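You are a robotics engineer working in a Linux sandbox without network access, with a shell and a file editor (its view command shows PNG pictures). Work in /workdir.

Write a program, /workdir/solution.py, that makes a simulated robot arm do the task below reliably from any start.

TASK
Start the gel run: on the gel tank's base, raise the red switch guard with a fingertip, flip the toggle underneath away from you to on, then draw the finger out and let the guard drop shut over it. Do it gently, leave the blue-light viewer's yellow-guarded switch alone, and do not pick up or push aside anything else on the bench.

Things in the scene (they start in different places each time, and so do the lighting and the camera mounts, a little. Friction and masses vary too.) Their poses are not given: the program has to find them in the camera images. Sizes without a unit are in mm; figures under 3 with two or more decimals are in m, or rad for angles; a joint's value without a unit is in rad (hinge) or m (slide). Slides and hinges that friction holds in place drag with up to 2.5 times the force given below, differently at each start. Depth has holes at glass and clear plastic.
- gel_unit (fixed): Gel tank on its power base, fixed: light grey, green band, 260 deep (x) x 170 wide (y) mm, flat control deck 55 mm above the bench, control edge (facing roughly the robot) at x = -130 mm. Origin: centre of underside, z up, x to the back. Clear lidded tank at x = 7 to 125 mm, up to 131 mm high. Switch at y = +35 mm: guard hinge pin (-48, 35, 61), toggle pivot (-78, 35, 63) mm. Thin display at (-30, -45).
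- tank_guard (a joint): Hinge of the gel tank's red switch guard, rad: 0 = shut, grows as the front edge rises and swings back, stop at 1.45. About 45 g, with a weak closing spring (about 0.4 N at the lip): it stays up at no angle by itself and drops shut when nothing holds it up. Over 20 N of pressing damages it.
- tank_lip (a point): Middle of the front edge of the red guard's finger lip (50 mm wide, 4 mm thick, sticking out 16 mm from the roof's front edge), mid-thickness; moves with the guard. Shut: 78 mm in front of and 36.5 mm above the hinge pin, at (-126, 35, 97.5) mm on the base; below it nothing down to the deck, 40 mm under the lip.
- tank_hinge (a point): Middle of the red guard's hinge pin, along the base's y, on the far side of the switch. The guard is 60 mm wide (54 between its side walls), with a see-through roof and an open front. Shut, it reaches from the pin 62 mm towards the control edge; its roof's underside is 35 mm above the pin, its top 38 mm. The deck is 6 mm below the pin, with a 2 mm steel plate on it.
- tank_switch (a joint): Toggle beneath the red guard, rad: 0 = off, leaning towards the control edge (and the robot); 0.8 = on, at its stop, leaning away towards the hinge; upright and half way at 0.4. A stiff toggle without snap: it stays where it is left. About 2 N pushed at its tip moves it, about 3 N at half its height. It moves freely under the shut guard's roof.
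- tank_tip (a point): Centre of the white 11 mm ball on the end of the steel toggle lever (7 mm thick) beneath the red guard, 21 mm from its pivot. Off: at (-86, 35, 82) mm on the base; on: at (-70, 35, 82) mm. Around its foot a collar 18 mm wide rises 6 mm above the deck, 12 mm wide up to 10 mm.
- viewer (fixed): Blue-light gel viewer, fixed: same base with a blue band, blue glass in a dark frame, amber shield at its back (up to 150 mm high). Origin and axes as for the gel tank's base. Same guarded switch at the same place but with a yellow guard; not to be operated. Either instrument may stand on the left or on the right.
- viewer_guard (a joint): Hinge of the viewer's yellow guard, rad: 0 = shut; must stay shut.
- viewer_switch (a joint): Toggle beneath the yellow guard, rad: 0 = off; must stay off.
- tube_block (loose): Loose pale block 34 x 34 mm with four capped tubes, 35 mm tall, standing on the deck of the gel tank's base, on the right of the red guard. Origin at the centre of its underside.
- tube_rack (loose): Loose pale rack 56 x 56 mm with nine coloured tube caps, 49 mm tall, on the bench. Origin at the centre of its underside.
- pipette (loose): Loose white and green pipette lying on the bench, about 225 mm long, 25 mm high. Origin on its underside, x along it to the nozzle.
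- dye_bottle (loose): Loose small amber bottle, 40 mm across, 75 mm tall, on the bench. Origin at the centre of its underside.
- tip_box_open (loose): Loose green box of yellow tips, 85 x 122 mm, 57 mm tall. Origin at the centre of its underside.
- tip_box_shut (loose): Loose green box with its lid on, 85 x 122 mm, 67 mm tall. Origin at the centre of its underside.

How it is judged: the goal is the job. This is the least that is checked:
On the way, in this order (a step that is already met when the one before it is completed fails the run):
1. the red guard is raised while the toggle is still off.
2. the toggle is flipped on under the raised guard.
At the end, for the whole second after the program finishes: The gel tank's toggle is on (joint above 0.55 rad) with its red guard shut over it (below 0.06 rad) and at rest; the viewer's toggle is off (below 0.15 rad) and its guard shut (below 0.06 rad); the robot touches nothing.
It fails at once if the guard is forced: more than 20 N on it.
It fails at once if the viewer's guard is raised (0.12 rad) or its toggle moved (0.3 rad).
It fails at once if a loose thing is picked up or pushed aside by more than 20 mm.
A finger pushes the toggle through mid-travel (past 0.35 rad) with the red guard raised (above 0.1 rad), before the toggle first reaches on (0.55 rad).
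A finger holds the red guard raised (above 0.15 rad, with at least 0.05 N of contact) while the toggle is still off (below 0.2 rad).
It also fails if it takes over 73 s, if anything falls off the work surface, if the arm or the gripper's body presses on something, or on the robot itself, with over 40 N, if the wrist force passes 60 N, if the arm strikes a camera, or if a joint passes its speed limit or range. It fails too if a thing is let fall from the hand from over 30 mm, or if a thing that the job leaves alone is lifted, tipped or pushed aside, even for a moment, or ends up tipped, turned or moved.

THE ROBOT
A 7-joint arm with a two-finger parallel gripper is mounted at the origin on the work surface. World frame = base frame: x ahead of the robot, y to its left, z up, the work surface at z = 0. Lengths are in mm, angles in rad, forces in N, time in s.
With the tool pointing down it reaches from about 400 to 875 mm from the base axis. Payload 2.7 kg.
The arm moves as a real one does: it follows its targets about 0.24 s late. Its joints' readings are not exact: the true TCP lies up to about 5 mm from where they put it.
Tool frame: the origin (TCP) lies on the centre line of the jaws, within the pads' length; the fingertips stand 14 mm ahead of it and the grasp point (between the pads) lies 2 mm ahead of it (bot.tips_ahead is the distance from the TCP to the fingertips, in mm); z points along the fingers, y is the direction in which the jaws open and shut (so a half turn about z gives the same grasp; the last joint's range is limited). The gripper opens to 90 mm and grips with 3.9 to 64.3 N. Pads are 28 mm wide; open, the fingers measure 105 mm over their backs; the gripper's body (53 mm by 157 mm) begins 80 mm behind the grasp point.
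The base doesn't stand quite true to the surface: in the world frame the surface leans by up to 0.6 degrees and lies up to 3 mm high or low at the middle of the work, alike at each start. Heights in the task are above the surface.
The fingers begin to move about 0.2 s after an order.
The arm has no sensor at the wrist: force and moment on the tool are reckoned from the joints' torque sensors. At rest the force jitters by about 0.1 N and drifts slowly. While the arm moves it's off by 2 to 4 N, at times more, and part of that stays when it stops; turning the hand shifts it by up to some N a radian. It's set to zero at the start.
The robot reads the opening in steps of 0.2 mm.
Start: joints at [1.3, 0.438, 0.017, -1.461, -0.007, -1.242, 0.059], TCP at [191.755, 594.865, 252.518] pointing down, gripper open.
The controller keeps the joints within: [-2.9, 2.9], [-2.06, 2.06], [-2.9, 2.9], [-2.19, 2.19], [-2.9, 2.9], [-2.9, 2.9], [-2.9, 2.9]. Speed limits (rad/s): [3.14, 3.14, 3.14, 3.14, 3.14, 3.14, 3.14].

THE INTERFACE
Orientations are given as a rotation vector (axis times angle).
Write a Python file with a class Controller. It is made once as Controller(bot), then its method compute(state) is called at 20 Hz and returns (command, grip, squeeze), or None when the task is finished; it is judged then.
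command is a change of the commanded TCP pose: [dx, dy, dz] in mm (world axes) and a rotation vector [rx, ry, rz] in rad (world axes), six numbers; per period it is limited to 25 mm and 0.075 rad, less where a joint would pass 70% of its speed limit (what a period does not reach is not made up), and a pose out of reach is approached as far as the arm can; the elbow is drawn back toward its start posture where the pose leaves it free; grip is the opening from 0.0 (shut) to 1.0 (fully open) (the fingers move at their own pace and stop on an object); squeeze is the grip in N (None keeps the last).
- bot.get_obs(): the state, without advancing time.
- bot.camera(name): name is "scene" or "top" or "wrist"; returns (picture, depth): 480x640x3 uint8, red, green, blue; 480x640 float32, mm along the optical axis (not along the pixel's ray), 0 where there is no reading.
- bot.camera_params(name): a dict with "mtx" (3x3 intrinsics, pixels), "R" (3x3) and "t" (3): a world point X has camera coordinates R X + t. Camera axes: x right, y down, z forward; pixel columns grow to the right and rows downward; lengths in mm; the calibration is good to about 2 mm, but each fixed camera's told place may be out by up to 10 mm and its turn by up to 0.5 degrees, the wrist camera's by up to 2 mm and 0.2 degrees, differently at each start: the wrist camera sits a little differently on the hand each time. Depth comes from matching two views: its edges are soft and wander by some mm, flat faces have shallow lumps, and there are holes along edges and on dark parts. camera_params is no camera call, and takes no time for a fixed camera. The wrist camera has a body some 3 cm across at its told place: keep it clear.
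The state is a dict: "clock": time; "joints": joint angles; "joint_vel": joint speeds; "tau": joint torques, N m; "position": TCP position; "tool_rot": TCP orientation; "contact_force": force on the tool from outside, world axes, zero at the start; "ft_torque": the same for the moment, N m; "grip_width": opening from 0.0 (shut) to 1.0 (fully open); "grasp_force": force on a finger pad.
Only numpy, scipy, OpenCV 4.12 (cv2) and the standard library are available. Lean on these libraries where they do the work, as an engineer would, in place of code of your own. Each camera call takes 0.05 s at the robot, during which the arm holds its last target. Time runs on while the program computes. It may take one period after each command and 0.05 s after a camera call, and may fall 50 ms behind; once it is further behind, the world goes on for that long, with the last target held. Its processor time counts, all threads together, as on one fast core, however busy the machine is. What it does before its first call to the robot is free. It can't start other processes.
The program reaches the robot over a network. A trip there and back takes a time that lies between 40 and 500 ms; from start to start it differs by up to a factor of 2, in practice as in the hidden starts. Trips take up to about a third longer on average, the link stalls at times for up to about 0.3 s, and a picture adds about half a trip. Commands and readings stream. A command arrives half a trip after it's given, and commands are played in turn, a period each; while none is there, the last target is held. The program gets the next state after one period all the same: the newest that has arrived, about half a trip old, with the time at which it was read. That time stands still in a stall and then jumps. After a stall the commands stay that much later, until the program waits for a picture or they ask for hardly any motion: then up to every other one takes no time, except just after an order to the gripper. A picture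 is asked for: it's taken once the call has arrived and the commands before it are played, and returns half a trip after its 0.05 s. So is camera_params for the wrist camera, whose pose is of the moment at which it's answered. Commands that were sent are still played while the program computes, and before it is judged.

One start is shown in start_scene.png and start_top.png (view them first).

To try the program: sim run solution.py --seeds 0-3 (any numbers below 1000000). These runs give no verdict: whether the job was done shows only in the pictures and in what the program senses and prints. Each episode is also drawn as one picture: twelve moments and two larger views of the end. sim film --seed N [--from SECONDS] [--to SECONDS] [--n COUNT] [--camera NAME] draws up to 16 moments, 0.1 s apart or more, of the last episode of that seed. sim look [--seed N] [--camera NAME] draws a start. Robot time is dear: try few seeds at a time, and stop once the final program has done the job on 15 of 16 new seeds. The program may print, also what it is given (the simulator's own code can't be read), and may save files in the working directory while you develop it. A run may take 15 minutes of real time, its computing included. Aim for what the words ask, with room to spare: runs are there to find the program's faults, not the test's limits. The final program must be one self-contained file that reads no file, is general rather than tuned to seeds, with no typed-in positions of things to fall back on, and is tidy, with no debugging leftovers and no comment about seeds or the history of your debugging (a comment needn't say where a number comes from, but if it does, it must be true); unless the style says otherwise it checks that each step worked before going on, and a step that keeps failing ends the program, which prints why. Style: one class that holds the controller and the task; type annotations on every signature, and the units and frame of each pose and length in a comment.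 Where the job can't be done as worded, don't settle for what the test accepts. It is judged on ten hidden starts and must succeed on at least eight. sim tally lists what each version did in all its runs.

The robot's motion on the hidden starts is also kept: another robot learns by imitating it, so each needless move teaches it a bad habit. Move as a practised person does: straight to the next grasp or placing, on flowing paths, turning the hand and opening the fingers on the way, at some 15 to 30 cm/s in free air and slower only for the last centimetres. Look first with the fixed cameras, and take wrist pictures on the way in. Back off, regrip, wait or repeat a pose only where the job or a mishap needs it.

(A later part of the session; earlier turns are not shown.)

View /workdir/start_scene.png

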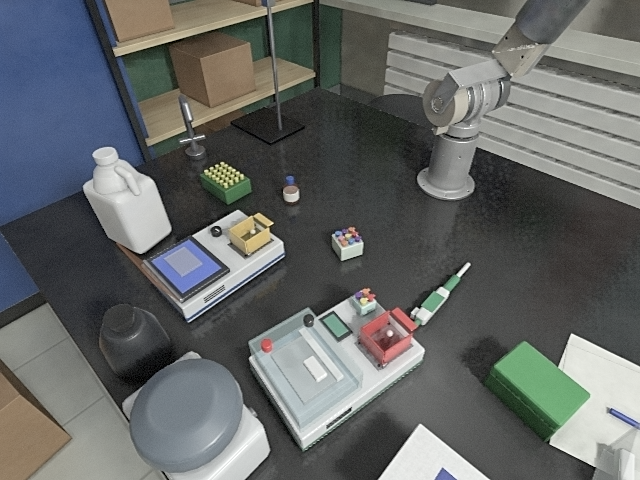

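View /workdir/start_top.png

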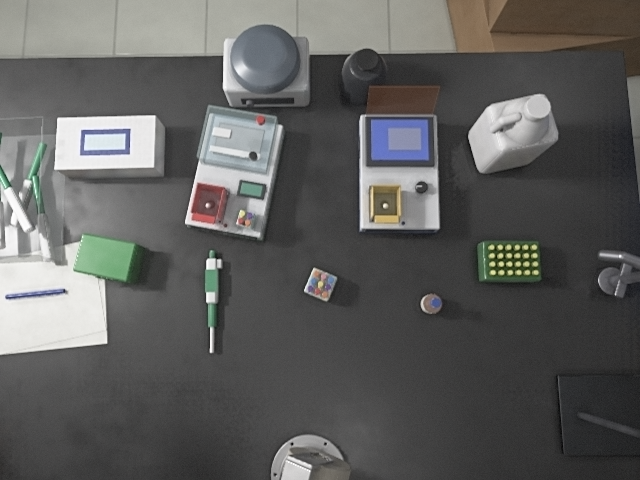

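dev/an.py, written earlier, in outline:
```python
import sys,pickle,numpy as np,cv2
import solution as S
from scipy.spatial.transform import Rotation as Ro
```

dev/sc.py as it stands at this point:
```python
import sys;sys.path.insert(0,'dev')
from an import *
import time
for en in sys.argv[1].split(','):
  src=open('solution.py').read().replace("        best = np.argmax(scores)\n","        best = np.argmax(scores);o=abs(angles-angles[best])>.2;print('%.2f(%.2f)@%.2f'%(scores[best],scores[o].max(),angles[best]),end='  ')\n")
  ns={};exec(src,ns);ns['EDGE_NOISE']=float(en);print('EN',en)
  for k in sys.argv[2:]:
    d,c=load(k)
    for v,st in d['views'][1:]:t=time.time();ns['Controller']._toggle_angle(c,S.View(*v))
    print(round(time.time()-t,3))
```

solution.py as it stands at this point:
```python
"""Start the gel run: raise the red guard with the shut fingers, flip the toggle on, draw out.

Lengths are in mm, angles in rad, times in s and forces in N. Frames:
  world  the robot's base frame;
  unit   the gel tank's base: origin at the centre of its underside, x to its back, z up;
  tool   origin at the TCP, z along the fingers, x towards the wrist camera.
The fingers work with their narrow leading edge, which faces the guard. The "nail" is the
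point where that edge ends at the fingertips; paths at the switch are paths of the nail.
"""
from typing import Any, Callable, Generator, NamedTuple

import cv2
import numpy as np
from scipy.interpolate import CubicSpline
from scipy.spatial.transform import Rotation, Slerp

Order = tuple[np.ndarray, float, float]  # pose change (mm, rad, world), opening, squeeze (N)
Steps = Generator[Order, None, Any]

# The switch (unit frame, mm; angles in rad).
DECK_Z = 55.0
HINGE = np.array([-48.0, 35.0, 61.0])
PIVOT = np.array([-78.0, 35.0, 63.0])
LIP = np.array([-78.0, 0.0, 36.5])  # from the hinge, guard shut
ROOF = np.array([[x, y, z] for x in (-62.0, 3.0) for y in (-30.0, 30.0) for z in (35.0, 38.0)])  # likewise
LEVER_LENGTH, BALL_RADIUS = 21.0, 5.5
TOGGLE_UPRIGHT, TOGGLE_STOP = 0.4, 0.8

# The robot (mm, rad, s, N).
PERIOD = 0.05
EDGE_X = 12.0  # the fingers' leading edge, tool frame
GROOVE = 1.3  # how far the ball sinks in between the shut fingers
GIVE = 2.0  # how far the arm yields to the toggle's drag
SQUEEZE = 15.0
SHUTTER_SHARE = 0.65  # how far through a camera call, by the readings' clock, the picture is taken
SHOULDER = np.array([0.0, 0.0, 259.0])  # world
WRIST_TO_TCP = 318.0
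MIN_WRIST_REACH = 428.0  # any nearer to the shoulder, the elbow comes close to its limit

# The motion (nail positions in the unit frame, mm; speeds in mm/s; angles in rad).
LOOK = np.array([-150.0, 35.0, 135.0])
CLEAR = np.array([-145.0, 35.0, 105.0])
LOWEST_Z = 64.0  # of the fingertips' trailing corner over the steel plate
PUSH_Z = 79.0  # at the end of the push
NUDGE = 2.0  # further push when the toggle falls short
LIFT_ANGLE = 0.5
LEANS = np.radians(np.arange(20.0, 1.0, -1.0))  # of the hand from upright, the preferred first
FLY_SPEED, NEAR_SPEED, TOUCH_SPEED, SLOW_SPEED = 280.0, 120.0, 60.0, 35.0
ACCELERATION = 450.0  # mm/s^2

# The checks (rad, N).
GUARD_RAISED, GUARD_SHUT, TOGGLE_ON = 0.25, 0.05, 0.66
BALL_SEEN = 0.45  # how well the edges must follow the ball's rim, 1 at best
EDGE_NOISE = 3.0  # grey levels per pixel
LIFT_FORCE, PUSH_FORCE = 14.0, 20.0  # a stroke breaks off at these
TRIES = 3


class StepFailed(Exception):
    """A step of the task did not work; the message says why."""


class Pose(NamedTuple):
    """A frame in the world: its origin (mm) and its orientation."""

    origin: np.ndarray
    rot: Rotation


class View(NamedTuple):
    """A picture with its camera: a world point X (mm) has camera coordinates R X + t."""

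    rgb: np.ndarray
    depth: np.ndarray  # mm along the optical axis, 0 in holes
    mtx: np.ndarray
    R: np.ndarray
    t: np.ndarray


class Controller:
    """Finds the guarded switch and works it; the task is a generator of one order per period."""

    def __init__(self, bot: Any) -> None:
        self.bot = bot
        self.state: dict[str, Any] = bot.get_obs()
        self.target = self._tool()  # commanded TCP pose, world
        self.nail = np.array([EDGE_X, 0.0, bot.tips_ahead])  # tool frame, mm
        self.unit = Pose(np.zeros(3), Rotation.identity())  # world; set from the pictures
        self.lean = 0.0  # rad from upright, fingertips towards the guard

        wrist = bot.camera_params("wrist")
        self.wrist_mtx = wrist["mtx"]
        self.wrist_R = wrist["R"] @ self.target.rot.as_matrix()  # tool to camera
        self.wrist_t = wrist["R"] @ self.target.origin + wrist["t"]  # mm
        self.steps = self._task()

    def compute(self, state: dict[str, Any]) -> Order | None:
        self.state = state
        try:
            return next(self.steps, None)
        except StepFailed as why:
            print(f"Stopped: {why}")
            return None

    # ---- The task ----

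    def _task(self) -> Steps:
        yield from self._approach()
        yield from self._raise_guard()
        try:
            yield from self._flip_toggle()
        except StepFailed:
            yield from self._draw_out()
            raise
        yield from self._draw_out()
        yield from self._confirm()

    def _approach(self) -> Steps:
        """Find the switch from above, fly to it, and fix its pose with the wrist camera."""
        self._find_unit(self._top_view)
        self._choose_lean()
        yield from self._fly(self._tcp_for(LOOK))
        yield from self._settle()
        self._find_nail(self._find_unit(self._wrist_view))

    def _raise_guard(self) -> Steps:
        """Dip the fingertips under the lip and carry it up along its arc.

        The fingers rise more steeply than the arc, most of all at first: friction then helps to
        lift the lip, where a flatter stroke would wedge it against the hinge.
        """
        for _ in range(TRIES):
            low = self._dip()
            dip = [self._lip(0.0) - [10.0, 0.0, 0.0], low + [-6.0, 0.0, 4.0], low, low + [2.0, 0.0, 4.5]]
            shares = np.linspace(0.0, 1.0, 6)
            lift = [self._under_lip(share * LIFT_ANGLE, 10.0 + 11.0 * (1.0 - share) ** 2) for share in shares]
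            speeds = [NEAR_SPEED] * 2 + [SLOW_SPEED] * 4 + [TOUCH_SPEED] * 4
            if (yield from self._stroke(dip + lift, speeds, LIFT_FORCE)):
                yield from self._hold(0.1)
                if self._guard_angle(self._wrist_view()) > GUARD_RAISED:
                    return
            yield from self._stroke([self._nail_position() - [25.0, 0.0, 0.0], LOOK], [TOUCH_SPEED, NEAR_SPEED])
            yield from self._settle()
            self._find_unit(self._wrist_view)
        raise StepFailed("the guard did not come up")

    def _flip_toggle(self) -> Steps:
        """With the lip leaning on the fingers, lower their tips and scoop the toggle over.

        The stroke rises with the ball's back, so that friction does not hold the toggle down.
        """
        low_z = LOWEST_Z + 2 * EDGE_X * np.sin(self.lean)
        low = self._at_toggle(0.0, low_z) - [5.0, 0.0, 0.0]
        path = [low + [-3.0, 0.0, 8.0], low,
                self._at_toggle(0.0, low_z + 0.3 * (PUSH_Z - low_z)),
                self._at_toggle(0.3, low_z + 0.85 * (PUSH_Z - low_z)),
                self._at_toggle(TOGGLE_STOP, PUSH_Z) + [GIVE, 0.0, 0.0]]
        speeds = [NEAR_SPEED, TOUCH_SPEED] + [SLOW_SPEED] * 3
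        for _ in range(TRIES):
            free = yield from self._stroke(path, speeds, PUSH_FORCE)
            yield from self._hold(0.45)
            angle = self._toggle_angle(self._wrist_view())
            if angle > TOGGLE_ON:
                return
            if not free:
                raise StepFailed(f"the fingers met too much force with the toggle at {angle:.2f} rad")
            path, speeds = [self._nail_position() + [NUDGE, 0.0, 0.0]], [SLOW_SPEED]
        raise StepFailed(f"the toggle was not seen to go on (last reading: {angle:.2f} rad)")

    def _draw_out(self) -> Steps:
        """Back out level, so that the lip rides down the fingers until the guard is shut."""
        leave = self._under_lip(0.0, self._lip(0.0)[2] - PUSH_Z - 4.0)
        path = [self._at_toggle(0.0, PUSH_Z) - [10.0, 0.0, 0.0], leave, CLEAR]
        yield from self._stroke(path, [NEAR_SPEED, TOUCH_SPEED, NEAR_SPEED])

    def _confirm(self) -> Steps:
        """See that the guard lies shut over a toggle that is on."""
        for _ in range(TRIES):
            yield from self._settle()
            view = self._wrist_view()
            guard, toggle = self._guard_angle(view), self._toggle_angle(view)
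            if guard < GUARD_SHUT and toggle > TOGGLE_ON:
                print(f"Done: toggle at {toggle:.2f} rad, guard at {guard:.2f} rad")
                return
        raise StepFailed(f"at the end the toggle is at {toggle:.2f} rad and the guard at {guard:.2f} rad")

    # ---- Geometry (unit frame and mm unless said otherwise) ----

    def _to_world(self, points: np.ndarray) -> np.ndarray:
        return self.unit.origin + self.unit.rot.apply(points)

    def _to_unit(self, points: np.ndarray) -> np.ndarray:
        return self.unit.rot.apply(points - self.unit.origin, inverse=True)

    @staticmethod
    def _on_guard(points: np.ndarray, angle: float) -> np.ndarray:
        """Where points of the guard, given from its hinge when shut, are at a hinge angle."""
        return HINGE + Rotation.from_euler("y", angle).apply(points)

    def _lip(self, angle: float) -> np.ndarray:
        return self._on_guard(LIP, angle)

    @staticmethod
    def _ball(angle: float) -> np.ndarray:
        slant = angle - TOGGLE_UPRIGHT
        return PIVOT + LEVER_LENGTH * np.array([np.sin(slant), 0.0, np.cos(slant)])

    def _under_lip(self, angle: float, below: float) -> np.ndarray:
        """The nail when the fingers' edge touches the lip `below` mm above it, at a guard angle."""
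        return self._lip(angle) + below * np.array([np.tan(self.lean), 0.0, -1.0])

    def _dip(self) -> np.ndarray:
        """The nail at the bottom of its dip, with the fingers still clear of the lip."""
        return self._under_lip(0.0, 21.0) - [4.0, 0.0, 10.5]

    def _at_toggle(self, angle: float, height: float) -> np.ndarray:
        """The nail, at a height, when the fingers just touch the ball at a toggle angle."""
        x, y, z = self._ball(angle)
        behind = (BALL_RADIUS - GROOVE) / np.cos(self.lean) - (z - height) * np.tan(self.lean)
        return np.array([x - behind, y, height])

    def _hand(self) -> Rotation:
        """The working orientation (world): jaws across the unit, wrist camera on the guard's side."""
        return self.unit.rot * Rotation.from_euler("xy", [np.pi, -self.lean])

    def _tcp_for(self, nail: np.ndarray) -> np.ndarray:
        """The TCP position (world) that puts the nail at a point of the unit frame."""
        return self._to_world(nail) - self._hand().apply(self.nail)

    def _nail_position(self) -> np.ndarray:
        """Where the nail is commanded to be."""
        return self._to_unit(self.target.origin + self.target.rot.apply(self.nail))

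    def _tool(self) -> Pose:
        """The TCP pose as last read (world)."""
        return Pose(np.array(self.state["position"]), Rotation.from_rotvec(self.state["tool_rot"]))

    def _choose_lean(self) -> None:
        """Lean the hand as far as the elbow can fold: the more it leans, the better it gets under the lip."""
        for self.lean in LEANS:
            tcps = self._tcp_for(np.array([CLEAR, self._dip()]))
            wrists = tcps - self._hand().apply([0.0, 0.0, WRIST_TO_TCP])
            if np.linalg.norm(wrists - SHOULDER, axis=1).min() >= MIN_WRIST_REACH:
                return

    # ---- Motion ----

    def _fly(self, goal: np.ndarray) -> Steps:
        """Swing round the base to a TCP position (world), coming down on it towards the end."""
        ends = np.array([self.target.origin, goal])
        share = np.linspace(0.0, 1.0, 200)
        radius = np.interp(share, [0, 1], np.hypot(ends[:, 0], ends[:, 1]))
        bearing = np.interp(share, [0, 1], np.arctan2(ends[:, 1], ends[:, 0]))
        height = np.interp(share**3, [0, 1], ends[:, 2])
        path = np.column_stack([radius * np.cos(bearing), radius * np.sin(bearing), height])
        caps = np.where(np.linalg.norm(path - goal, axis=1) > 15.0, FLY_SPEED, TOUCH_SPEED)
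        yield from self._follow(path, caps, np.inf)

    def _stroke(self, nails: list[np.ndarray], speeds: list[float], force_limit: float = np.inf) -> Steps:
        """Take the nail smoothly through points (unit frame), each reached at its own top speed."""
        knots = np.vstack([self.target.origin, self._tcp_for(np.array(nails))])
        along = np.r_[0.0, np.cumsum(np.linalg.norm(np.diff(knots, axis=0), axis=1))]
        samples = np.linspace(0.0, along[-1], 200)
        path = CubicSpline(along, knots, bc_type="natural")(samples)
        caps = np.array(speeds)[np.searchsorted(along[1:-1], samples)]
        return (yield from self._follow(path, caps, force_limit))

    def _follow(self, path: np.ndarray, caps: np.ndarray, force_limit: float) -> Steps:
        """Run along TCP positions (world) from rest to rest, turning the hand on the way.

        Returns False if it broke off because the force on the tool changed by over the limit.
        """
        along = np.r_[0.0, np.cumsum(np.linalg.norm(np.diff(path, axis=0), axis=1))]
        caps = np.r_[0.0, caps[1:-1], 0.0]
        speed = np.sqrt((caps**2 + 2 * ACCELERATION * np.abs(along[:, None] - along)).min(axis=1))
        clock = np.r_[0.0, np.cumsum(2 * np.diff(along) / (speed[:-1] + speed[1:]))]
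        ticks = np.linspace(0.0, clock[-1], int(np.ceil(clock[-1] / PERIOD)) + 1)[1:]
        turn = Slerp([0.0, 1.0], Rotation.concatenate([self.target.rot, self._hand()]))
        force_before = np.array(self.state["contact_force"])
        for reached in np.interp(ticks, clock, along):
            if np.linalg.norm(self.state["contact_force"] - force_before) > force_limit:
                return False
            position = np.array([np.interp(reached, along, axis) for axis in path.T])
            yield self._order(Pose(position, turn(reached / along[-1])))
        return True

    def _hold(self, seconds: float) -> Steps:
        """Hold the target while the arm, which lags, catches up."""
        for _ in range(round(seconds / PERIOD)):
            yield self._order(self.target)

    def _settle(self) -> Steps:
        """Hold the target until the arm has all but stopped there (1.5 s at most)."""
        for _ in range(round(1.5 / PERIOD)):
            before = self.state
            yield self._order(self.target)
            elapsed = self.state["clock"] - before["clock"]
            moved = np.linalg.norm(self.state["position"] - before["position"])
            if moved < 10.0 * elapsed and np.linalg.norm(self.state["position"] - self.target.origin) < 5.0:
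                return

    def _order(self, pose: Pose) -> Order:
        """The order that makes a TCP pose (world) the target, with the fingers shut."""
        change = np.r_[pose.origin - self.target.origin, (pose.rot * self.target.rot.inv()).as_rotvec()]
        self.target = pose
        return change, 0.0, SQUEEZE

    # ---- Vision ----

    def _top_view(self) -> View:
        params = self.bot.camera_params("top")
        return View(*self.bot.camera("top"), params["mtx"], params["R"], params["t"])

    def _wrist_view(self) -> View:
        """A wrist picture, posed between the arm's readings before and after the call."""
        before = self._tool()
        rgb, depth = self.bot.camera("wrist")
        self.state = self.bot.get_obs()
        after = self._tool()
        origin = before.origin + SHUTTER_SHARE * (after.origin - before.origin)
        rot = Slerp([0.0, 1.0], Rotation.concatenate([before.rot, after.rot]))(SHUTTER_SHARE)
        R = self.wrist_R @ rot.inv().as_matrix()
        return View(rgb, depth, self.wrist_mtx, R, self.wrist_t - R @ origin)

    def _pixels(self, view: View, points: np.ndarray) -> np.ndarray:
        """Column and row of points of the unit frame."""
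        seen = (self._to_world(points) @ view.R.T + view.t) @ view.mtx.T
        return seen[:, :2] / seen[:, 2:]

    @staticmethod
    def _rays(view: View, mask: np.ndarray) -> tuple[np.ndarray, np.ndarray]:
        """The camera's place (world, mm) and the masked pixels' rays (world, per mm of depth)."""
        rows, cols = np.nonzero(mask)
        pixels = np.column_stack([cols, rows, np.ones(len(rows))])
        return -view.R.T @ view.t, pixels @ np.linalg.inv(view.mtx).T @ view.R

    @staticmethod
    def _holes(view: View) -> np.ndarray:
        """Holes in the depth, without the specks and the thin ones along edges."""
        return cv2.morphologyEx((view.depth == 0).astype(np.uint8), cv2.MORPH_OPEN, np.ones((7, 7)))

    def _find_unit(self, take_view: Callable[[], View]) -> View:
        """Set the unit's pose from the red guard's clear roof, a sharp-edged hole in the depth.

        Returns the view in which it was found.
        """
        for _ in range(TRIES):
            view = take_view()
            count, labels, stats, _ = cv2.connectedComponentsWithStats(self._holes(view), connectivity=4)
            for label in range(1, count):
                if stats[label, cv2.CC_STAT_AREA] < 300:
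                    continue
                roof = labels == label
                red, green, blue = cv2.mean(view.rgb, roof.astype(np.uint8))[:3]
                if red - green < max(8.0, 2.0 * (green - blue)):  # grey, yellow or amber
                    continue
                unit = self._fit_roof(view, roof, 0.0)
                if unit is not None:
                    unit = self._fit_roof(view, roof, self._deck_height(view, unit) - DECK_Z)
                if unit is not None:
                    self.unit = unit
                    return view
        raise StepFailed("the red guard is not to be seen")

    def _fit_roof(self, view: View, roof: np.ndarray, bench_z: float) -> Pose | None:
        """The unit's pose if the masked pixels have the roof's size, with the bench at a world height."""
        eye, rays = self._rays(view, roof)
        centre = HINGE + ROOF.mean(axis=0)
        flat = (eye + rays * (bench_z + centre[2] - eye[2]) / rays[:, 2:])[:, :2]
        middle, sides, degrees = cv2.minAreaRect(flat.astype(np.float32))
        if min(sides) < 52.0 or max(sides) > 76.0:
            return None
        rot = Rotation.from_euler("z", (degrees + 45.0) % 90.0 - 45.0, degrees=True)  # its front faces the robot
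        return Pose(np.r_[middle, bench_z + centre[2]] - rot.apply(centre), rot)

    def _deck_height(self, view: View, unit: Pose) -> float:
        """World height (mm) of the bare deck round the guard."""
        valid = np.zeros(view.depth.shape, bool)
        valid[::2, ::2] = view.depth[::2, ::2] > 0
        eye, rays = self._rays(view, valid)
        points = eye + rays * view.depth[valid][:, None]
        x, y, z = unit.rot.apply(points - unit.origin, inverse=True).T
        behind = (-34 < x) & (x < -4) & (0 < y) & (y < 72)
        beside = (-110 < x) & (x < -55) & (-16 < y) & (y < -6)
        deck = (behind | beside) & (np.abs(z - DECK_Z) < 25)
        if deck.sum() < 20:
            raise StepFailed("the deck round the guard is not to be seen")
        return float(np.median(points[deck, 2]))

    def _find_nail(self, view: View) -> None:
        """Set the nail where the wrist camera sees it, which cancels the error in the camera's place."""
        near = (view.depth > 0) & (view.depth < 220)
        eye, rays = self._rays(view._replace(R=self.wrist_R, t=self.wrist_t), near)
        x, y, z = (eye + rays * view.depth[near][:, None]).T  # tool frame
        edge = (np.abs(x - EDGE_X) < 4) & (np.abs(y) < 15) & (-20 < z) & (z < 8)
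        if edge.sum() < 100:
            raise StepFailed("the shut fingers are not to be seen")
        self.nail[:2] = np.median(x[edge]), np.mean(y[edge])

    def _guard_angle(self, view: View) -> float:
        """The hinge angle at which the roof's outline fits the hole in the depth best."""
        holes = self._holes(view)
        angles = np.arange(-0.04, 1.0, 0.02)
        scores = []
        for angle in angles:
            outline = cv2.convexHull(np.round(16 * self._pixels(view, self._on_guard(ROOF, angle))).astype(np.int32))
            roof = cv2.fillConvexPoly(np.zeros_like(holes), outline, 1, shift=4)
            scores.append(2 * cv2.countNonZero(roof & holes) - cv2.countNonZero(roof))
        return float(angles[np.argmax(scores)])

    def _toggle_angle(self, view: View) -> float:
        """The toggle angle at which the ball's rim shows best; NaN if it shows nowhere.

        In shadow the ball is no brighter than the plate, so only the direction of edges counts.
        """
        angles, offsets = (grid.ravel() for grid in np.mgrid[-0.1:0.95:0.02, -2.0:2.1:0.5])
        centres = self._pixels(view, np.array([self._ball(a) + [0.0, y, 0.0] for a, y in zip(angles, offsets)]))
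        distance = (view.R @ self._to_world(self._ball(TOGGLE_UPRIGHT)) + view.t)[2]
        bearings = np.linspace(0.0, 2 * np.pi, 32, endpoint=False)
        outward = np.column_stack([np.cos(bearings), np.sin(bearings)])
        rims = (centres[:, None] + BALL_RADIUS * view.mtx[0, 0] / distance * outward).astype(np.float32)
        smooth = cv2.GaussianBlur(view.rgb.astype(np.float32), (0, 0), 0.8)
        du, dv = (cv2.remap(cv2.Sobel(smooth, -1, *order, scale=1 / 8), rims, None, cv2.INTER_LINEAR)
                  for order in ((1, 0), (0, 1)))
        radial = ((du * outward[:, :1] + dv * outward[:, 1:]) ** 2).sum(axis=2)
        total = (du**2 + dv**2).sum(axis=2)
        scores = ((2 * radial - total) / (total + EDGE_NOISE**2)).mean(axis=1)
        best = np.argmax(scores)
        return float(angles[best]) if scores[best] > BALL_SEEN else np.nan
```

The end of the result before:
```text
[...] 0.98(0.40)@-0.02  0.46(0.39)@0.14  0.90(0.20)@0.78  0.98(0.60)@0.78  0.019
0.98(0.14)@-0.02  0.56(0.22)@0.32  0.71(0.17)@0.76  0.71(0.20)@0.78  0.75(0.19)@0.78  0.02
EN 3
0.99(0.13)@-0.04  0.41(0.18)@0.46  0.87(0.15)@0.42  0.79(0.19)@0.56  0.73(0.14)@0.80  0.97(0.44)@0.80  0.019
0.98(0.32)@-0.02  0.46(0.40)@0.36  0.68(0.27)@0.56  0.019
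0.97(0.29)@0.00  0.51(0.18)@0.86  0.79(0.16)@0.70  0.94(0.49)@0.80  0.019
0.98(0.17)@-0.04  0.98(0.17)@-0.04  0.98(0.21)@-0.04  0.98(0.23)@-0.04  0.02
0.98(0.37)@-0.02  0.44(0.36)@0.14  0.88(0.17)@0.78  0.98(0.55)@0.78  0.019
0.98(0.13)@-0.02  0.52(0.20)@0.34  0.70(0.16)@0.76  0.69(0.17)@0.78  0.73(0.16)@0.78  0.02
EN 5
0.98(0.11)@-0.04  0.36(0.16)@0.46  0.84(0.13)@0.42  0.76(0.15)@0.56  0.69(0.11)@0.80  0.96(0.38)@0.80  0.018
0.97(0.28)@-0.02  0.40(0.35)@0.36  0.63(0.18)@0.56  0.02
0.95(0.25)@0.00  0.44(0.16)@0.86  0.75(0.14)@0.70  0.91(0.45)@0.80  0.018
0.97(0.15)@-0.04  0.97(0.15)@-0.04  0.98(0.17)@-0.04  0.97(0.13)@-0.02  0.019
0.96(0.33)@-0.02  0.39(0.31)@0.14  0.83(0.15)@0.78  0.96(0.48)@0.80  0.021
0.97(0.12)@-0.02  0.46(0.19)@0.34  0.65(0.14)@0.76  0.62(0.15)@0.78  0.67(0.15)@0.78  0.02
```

```bash
cd /workdir; python3 - <<'E'
s=open('solution.py').read()
def rep(a,b):
    global s
    assert s.count(a)==1,a
    s=s.replace(a,b)
rep("BALL_SEEN = 0.45","BALL_SEEN = 0.55")
rep("GIVE = 2.0","GIVE = 1.0")
rep("0.25, 0.05, 0.66","0.25, 0.05, 0.65")
rep('''            yield from self._hold(0.45)
            angle = self._toggle_angle(self._wrist_view())
''','''            yield from self._hold(0.4)
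            angle = self._toggle_angle(self._wrist_view())
            if np.isnan(angle):
                angle = self._toggle_angle_by_touch()
''')
rep('''f"the toggle was not seen to go on (last reading: {angle:.2f} rad)"''','''f"the toggle stays at {angle:.2f} rad"''')
rep('''    def _choose_lean''','''    def _toggle_angle_by_touch(self) -> float:
        """The toggle angle that follows from how far the fingers got, for when the ball can't be seen."""
        tool = self._tool()
        x, _, z = self._to_unit(tool.origin + tool.rot.apply(self.nail))
        angles = [0.0, TOGGLE_STOP]
        return float(np.interp(x, [self._at_toggle(angle, z)[0] for angle in angles], angles))

    def _choose_lean''')
open('solution.py','w').write(s)
E
cat > dev/sum.py <<'E'
import sys;sys.path.insert(0,'dev')
from an import *
for k in sys.argv[1:]:
    d,c=load(k)
    A=np.array([c._to_unit(st['position']+Ro.from_rotvec(st['tool_rot']).apply(c.nail)) for st,p,r in d['log']])
    F=np.array([c.unit.rot.inv().apply(st['contact_force']) for st,p,r in d['log']]);T=np.array([l[0]['clock'] for l in d['log']])
    tv=[st['clock'] for v,st in d['views']];F-=F[np.searchsorted(T,tv[1])];f=np.linalg.norm(F,axis=1)
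    lift=(T>tv[1])&(T<tv[2]);push=(T>tv[2]);on=push&(A[:,0]>-90)&(T<tv[3])
    low=A[:,2]-24*np.sin(c.lean)
    dn=(T>tv[1])&(T<tv[2]);i=np.argmax(dn&(A[:,2]<99))
    print(k,'liftF %.1f pushF %.1f  lowcorner %.1f ydev %.1f xmax %.1f(%.1f) z %.1f pass-lip x %.1f'%(f[lift].max(),f[push].max(),low[push].min(),abs(A[on,1]-35).max(),A[push,0].max(),c._at_toggle(.8,79)[0],A[on,2].max(),A[i,0]),'look',A[np.searchsorted(T,tv[1])],'by touch %.2f'%(setattr(c,'state',d['views'][3][1]) or c._toggle_angle_by_touch()))
E
cat solution.py dev/wrap.txt > dev/t.py; sim run dev/t.py --seeds 100-103; python3 dev/sum.py 6 7 8 9;python3 dev/sc.py 3 6 7 8 9; python3 dev/an.py s 6 7 8 9
```

View /workdir/pics/a.png

```text
seed 100: ran (12.06 s)
  peaks (forces smoothed over 0.04 s; joint_speed as a share of its limit): {'wrist_N': 10.28, 'joint_speed': 0.18}
  printed:
    unit 642.1 176.3 -4.1 -13.2
    unit 644.0 191.9 1.2 -13.1
    t 6.7 guard 0.48
    t 8.7 toggle 0.76
    t 10.7 guard -0.02
    t 10.7 toggle 0.74
    Done: toggle at 0.74 rad, guard at -0.02 rad
    saved 9 lean 20.0 nail [11.5  0.8 14. ] q4 -1.9696339950296864
seed 101: ran (13.86 s)
  peaks (forces smoothed over 0.04 s; joint_speed as a share of its limit): {'wrist_N': 16.73, 'joint_speed': 0.15}
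  printed:
    unit 612.9 -168.2 -6.2 0.5
    unit 613.8 -162.2 0.8 2.9
    t 8.1 guard 0.46
    t 10.3 toggle 0.68
    t 12.5 guard 0.00
    t 12.5 toggle 0.76
    Done: toggle at 0.76 rad, guard at 0.00 rad
    saved 8 lean 14.0 nail [11.8  0.9 14. ] q4 -2.1110890024161546
seed 102: ran (12.78 s, 0.06 s of it while the program computed)
  peaks (forces smoothed over 0.04 s; joint_speed as a share of its limit): {'wrist_N': 7.01, 'joint_speed': 0.18}
  printed:
    unit 613.4 197.0 1.0 -5.6
    unit 605.5 191.6 0.3 -5.7
    t 7.0 guard 0.46
    t 9.1 toggle 0.74
    t 11.3 guard 0.02
    t 11.3 toggle 0.76
    Done: toggle at 0.76 rad, guard at 0.02 rad
    saved 6 lean 20.0 nail [13.7  0.6 14. ] q4 -2.0950844170371785
seed 103: ran (13.95 s)
  peaks (forces smoothed over 0.04 s; joint_speed as a share of its limit): {'wrist_N': 7.62, 'joint_speed': 0.19}
  printed:
    unit 647.6 -189.2 -7.8 10.0
    unit 648.4 -204.6 0.2 10.8
    t 8.4 guard 0.42
    t 10.5 toggle 0.72
    t 12.6 guard -0.02
    t 12.6 toggle 0.76
    Done: toggle at 0.76 rad, guard at -0.02 rad
    saved 7 lean 20.0 nail [11.9  1.3 14. ] q4 -2.053342506219461
seed 100 drawn, picture: /workdir/pics/film_15_100.png
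seed 101 drawn, picture: /workdir/pics/film_15_101.png
seed 102 drawn, picture: /workdir/pics/film_15_102.png
seed 103 drawn, picture: /workdir/pics/film_15_103.png
4 run
6 liftF 3.7 pushF 7.9  lowcorner 65.9 ydev 2.1 xmax -74.5(-73.1) z 78.2 pass-lip x -135.3 look [-140.6   40.1  137.3] by touch 0.71
7 liftF 2.7 pushF 9.6  lowcorner 65.9 ydev 1.6 xmax -74.3(-73.1) z 78.3 pass-lip x -136.4 look [-147.2   51.4  127.9] by touch 0.71
8 liftF 3.8 pushF 17.8  lowcorner 65.2 ydev 1.3 xmax -74.2(-73.3) z 78.8 pass-lip x -136.0 look [-149.6   34.9  128.9] by touch 0.76
9 liftF 3.0 pushF 10.2  lowcorner 66.0 ydev 2.4 xmax -73.9(-73.1) z 78.5 pass-lip x -136.1 look [-148.4   18.2  128.6] by touch 0.74
EN 3
0.99(0.28)@-0.02  0.25(0.25)@0.22  0.91(0.25)@0.74  0.98(0.58)@0.76  0.014
0.98(0.38)@-0.02  0.46(0.25)@0.18  0.69(0.16)@0.72  0.97(0.43)@0.76  0.016
0.98(0.19)@-0.04  0.50(0.41)@0.24  0.69(0.13)@0.68  0.98(0.47)@0.76  0.012
0.98(0.14)@-0.04  0.44(0.15)@0.36  0.60(0.13)@0.76  0.98(0.41)@0.74  0.021
```

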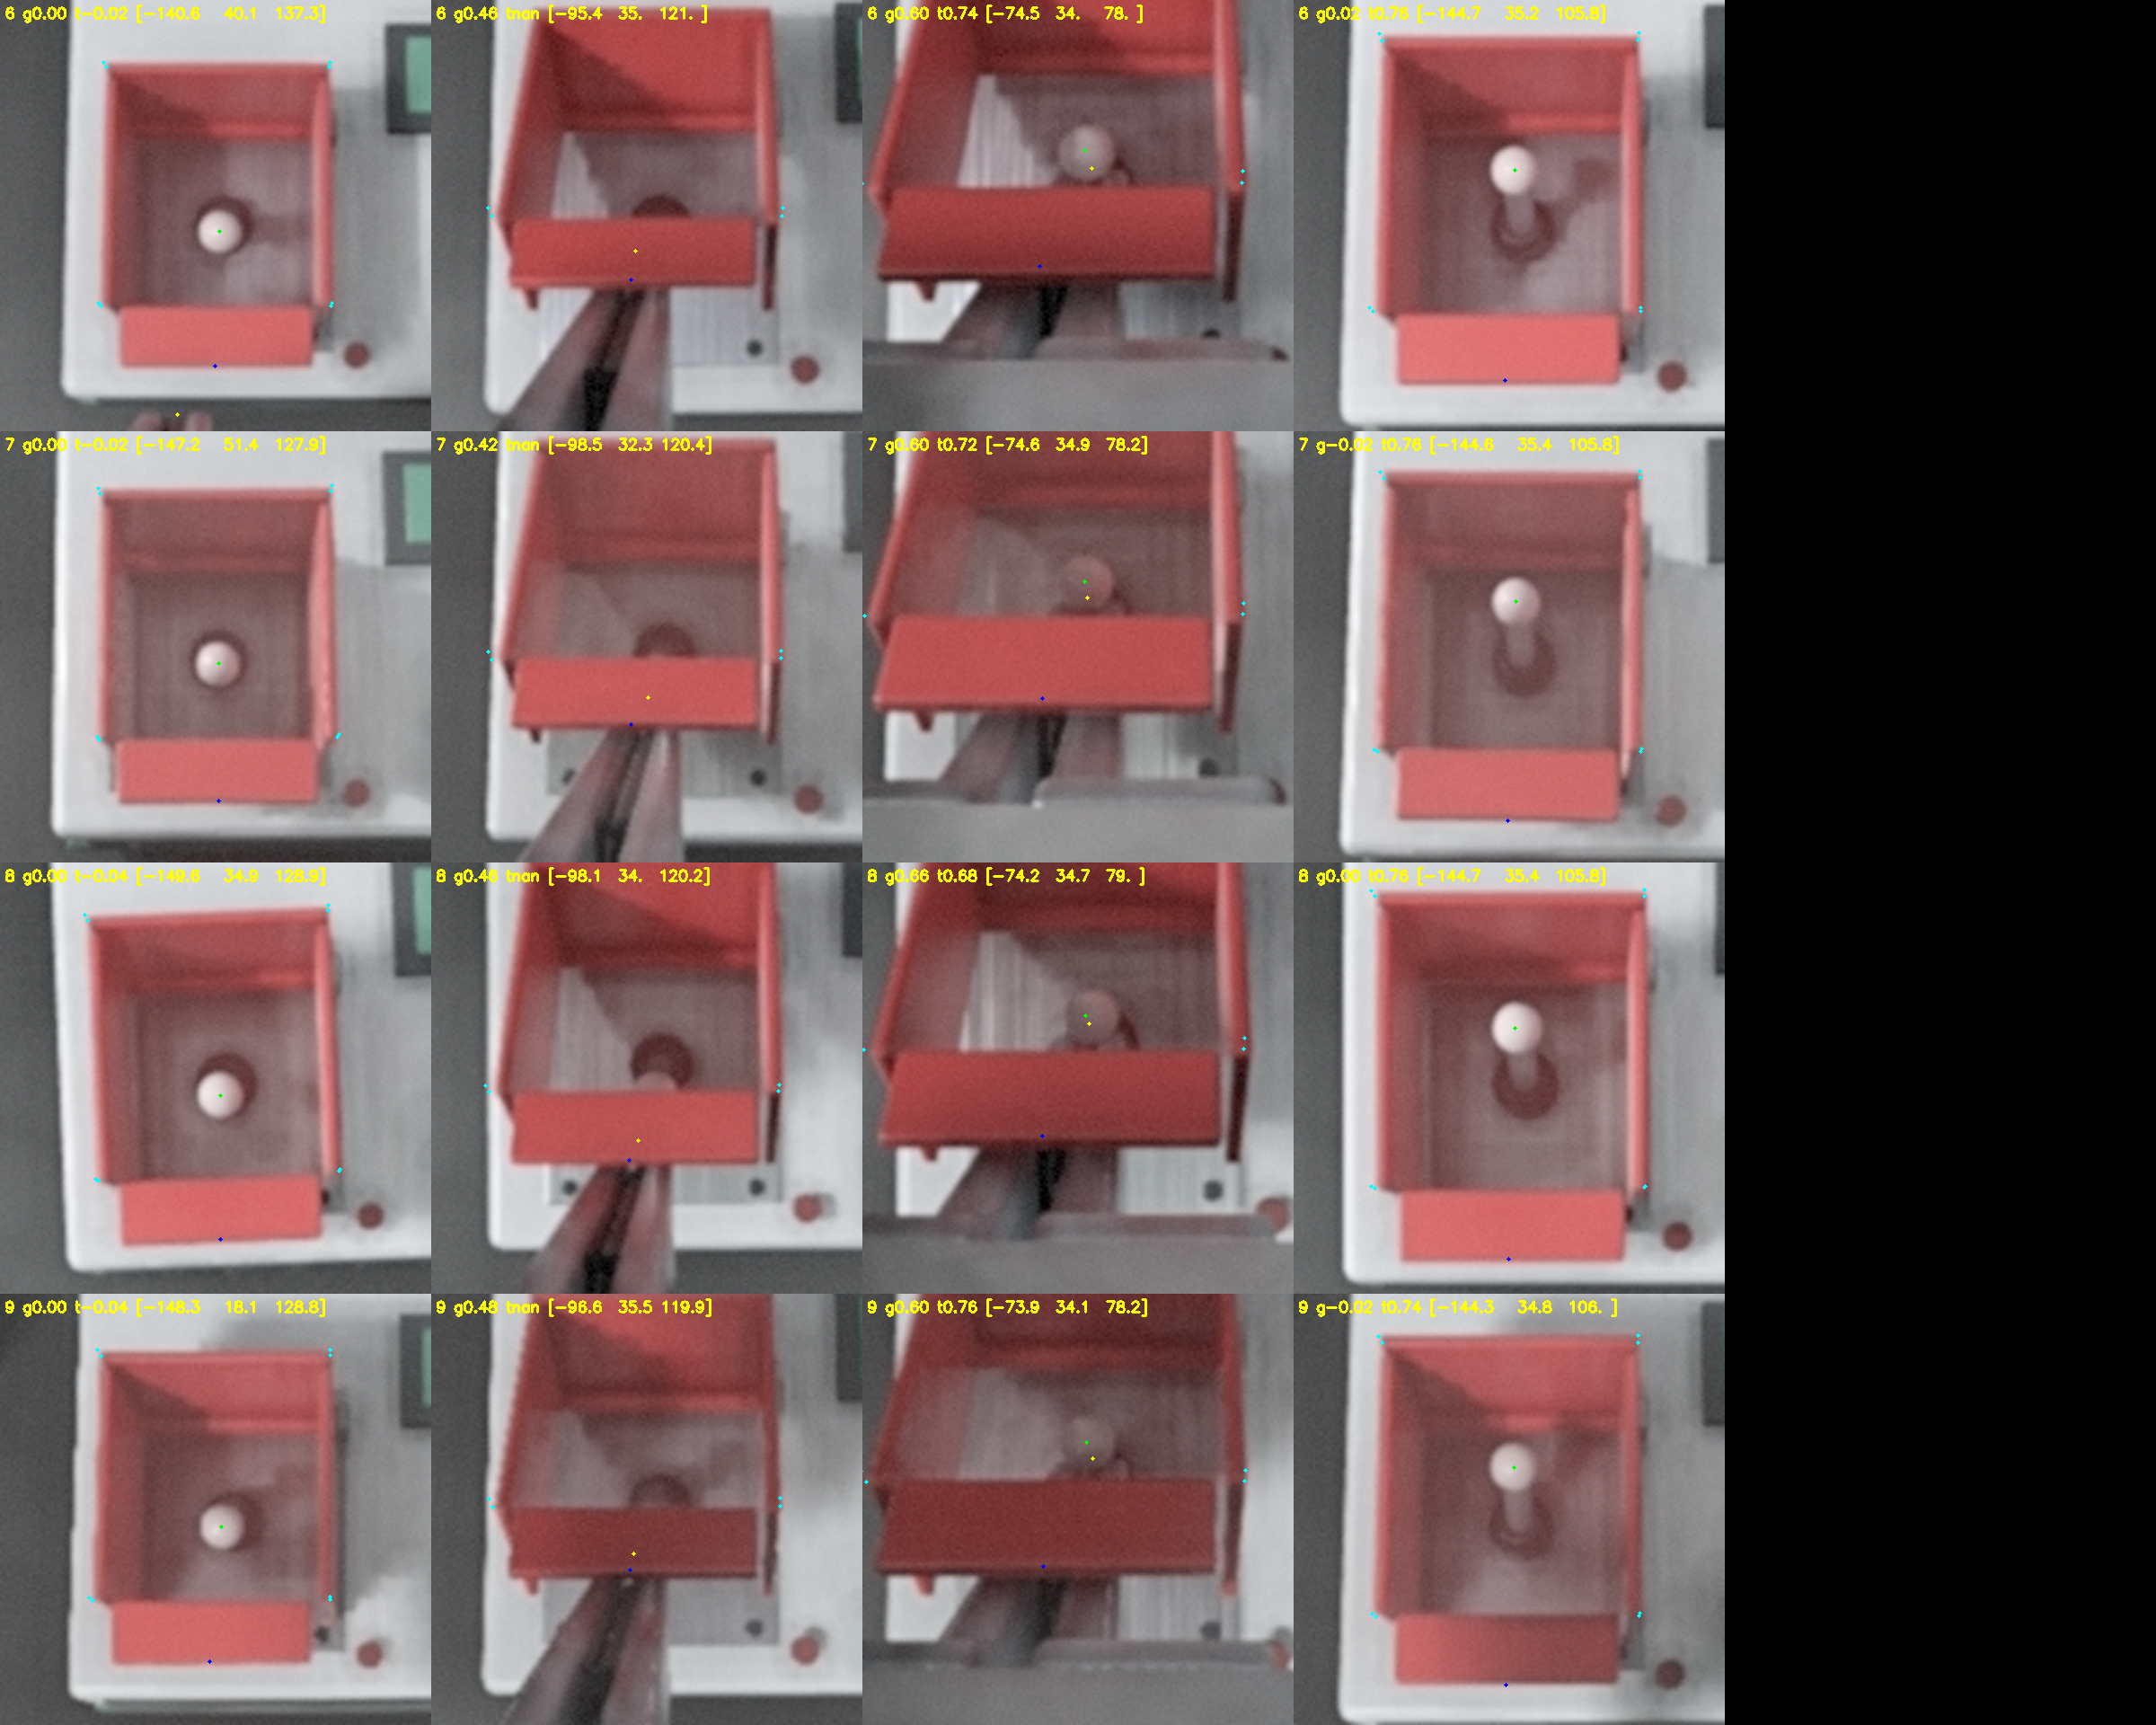

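```bash
cd /workdir; python3 dev/an.py v 8 | awk '$1>8.7 && $1<11'; echo; python3 dev/an.py v 9 | awk '$1>7.4 && $1<9.3'
```

View /workdir/pics/film_15_101.png

```text
8.71 [-92.   35.   69.8] [-92.9  34.7 110.5] [-0.2 -1.8  1.1]
8.74 [-90.4  35.   70.6] [-93.5  34.8 106.4] [-0.7 -1.6  0.3]
8.78 [-89.   35.   71.6] [-94.   35.  102.3] [-1.1 -0.7  0.5]
8.84 [-87.8  35.   72.8] [-94.8  35.2  94.3] [-0.2 -0.7  0.9]
8.84 [-86.6  35.   74.1] [-94.8  35.2  94.3] [-0.2 -0.7  0.9]
8.84 [-85.4  35.   75.4] [-94.8  35.2  94.3] [-0.2 -0.7  0.9]
8.84 [-84.2  35.   76.6] [-94.8  35.2  94.3] [-0.2 -0.7  0.9]
8.84 [-82.8  35.   77.6] [-94.8  35.2  94.3] [-0.2 -0.7  0.9]
8.84 [-81.3  35.   78.4] [-94.8  35.2  94.3] [-0.2 -0.7  0.9]
9.15 [-79.6  35.   78.8] [-92.9  35.4  73.4] [-0.9 -0.2  1.5]
9.21 [-77.9  35.   79. ] [-92.6  35.5  72.2] [-1.3  0.4  1.2]
9.24 [-76.1  35.   79.1] [-92.5  35.6  71.8] [-1.4 -0.3  0.8]
9.31 [-74.4  35.   79.1] [-92.4  35.7  71.3] [-1.6 -0.2  0.1]
9.36 [-72.9  35.   79. ] [-92.4  35.8  71.1] [-1.4  0.1 -0.1]
9.41 [-72.3  35.   79. ] [-92.3  35.8  71. ] [-2.3  0.3  0.4]
9.46 [-72.3  35.   79. ] [-91.   35.4  71.7] [-1.3  0.5 -1.1]
9.51 [-72.3  35.   79. ] [-89.2  35.1  72.8] [-2.9  0.4 -2.1]
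9.55 [-72.3  35.   79. ] [-88.4  35.2  73.6] [-2.3 -0.9 -2.8]
9.60 [-72.3  35.   79. ] [-87.3  34.9  74.6] [-2.9 -0.2 -2.8]
9.63 [-72.3  35.   79. ] [-86.4  34.6  75.4] [-2.9 -0.5 -2.6]
9.70 [-72.3  35.   79. ] [-84.5  34.   76.9] [-1.6  0.5 -1.8]
9.73 [-72.3  35.   79. ] [-83.5  33.8  77.5] [-2.6  0.7 -2.4]
9.81 [-72.3  35.   79. ] [-81.1  33.7  78.4] [-3.9 -0.1 -2.1]
9.86 [-72.9  35.   79. ] [-79.3  33.7  78.8] [-3.9 -1.1 -2.6]
10.41 [-74.4  35.   79. ] [-74.3  34.7  78.9] [-11.3  -7.8   4.9]
10.45 [-77.1  35.   78.9] [-74.3  34.7  78.8] [-11.7  -7.7   6.2]
10.52 [-80.8  35.   78.9] [-74.3  34.7  78.8] [-12.2  -7.3   7.1]
10.57 [-85.5  35.   78.8] [-74.3  34.7  78.7] [-12.6  -7.    7.4]
10.62 [-91.   35.   78.8] [-74.3  34.7  78.7] [-12.8  -6.8   7.7]
10.66 [-95.7  35.   78.9] [-74.3  34.7  78.7] [-12.8  -6.7   8.1]
10.71 [-99.3  35.   79. ] [-74.3  34.7  78.7] [-12.9  -6.5   8.4]
10.76 [-102.3   35.    79.1] [-74.2  34.7  78.6] [-13.2  -5.8   9.8]
10.80 [-105.2   35.    79.3] [-74.2  34.7  78.6] [-13.4  -5.4  10.3]
10.86 [-108.1   35.    79.5] [-74.6  34.8  78.7] [-5.1 -6.9  3. ]
10.92 [-110.9   35.    79.9] [-75.2  35.7  78.8] [ 0.1 -2.6  0.1]
10.97 [-113.8   35.    80.3] [-77.1  36.9  78.7] [ 1.7 -1.4 -0.7]

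7.43 [-89.6  35.   73. ] [-94.5  37.4 101. ] [-0.8 -0.1 -0.4]
7.47 [-88.1  35.   73.9] [-94.7  36.8  96.1] [-0.3 -0.9 -0.2]
7.53 [-86.8  35.   75. ] [-94.8  36.2  90.1] [-0.7 -0.   0.4]
7.58 [-85.4  35.   76. ] [-94.7  35.9  86.3] [-1.  -0.1  1.1]
7.62 [-84.  35.  77.] [-94.4  35.7  83.1] [-0.7 -0.6  1.4]
7.68 [-82.6  35.   77.9] [-93.5  35.4  79.1] [-0.6 -0.5  0.1]
7.72 [-81.   35.   78.5] [-92.7  35.2  77.4] [-0.5  0.3  0.2]
7.78 [-79.3  35.   78.9] [-92.   34.6  75.8] [-0.6 -0.  -0.2]
7.83 [-77.6  35.   79.1] [-91.3  33.6  74.7] [-1.3 -0.1 -0. ]
7.88 [-75.9  35.   79.1] [-90.6  32.7  74.2] [-1.8 -1.3 -0.6]
7.93 [-74.1  35.   79.1] [-89.3  32.6  74.4] [-2.8 -1.6 -0.4]
7.98 [-72.6  35.   79. ] [-88.   33.   74.9] [-5.4 -2.4  1. ]
8.03 [-72.1  35.   79. ] [-86.7  33.3  75.5] [-5.3 -2.8 -0.2]
8.06 [-72.1  35.   79. ] [-85.9  33.5  75.9] [-5.  -2.3 -0.7]
8.13 [-72.1  35.   79. ] [-83.4  33.6  77. ] [-4.5 -3.  -2. ]
8.18 [-72.1  35.   79. ] [-81.7  33.7  77.7] [-4.3 -3.  -3.1]
8.22 [-72.1  35.   79. ] [-80.2  33.8  78.1] [-3.7 -3.  -3. ]
8.26 [-72.1  35.   79. ] [-78.9  33.9  78.3] [-4.1 -2.3 -3.4]
8.32 [-72.1  35.   79. ] [-76.9  34.   78.5] [-3.7 -3.6 -4.7]
8.37 [-72.1  35.   79. ] [-75.9  34.   78.5] [-4.5 -3.1 -5.2]
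8.43 [-72.1  35.   79. ] [-74.9  34.1  78.4] [-5.1 -3.1 -5.7]
8.48 [-72.7  35.   79. ] [-74.4  34.1  78.4] [-5.3 -3.  -5.5]
8.78 [-74.3  35.   78.9] [-73.9  34.1  78.1] [-8.9 -4.1 -0.7]
8.84 [-77.1  35.   78.9] [-73.9  34.1  78.1] [-9.1 -4.1 -0.2]
8.89 [-81.   35.   78.8] [-73.9  34.1  78.1] [-9.2 -4.3  0. ]
8.94 [-86.1  35.   78.7] [-73.9  34.1  78.1] [-9.4 -4.2  0.3]
8.99 [-91.7  35.   78.8] [-73.9  34.1  78.1] [-9.5 -4.2  0.4]
9.04 [-96.3  35.   78.9] [-73.9  34.1  78.1] [-9.7 -4.1  0.4]
9.09 [-99.8  35.   79. ] [-73.9  34.1  78.1] [-10.3  -3.9   0.1]
9.14 [-102.8   35.    79.2] [-73.9  34.1  78.1] [-9.6 -4.5 -0.6]
9.20 [-105.8   35.    79.5] [-74.3  35.1  78.3] [-0.8 -3.2 -0.9]
9.24 [-108.7   35.    79.8] [-75.3  36.9  78.4] [ 1.8 -1.  -0.2]
```

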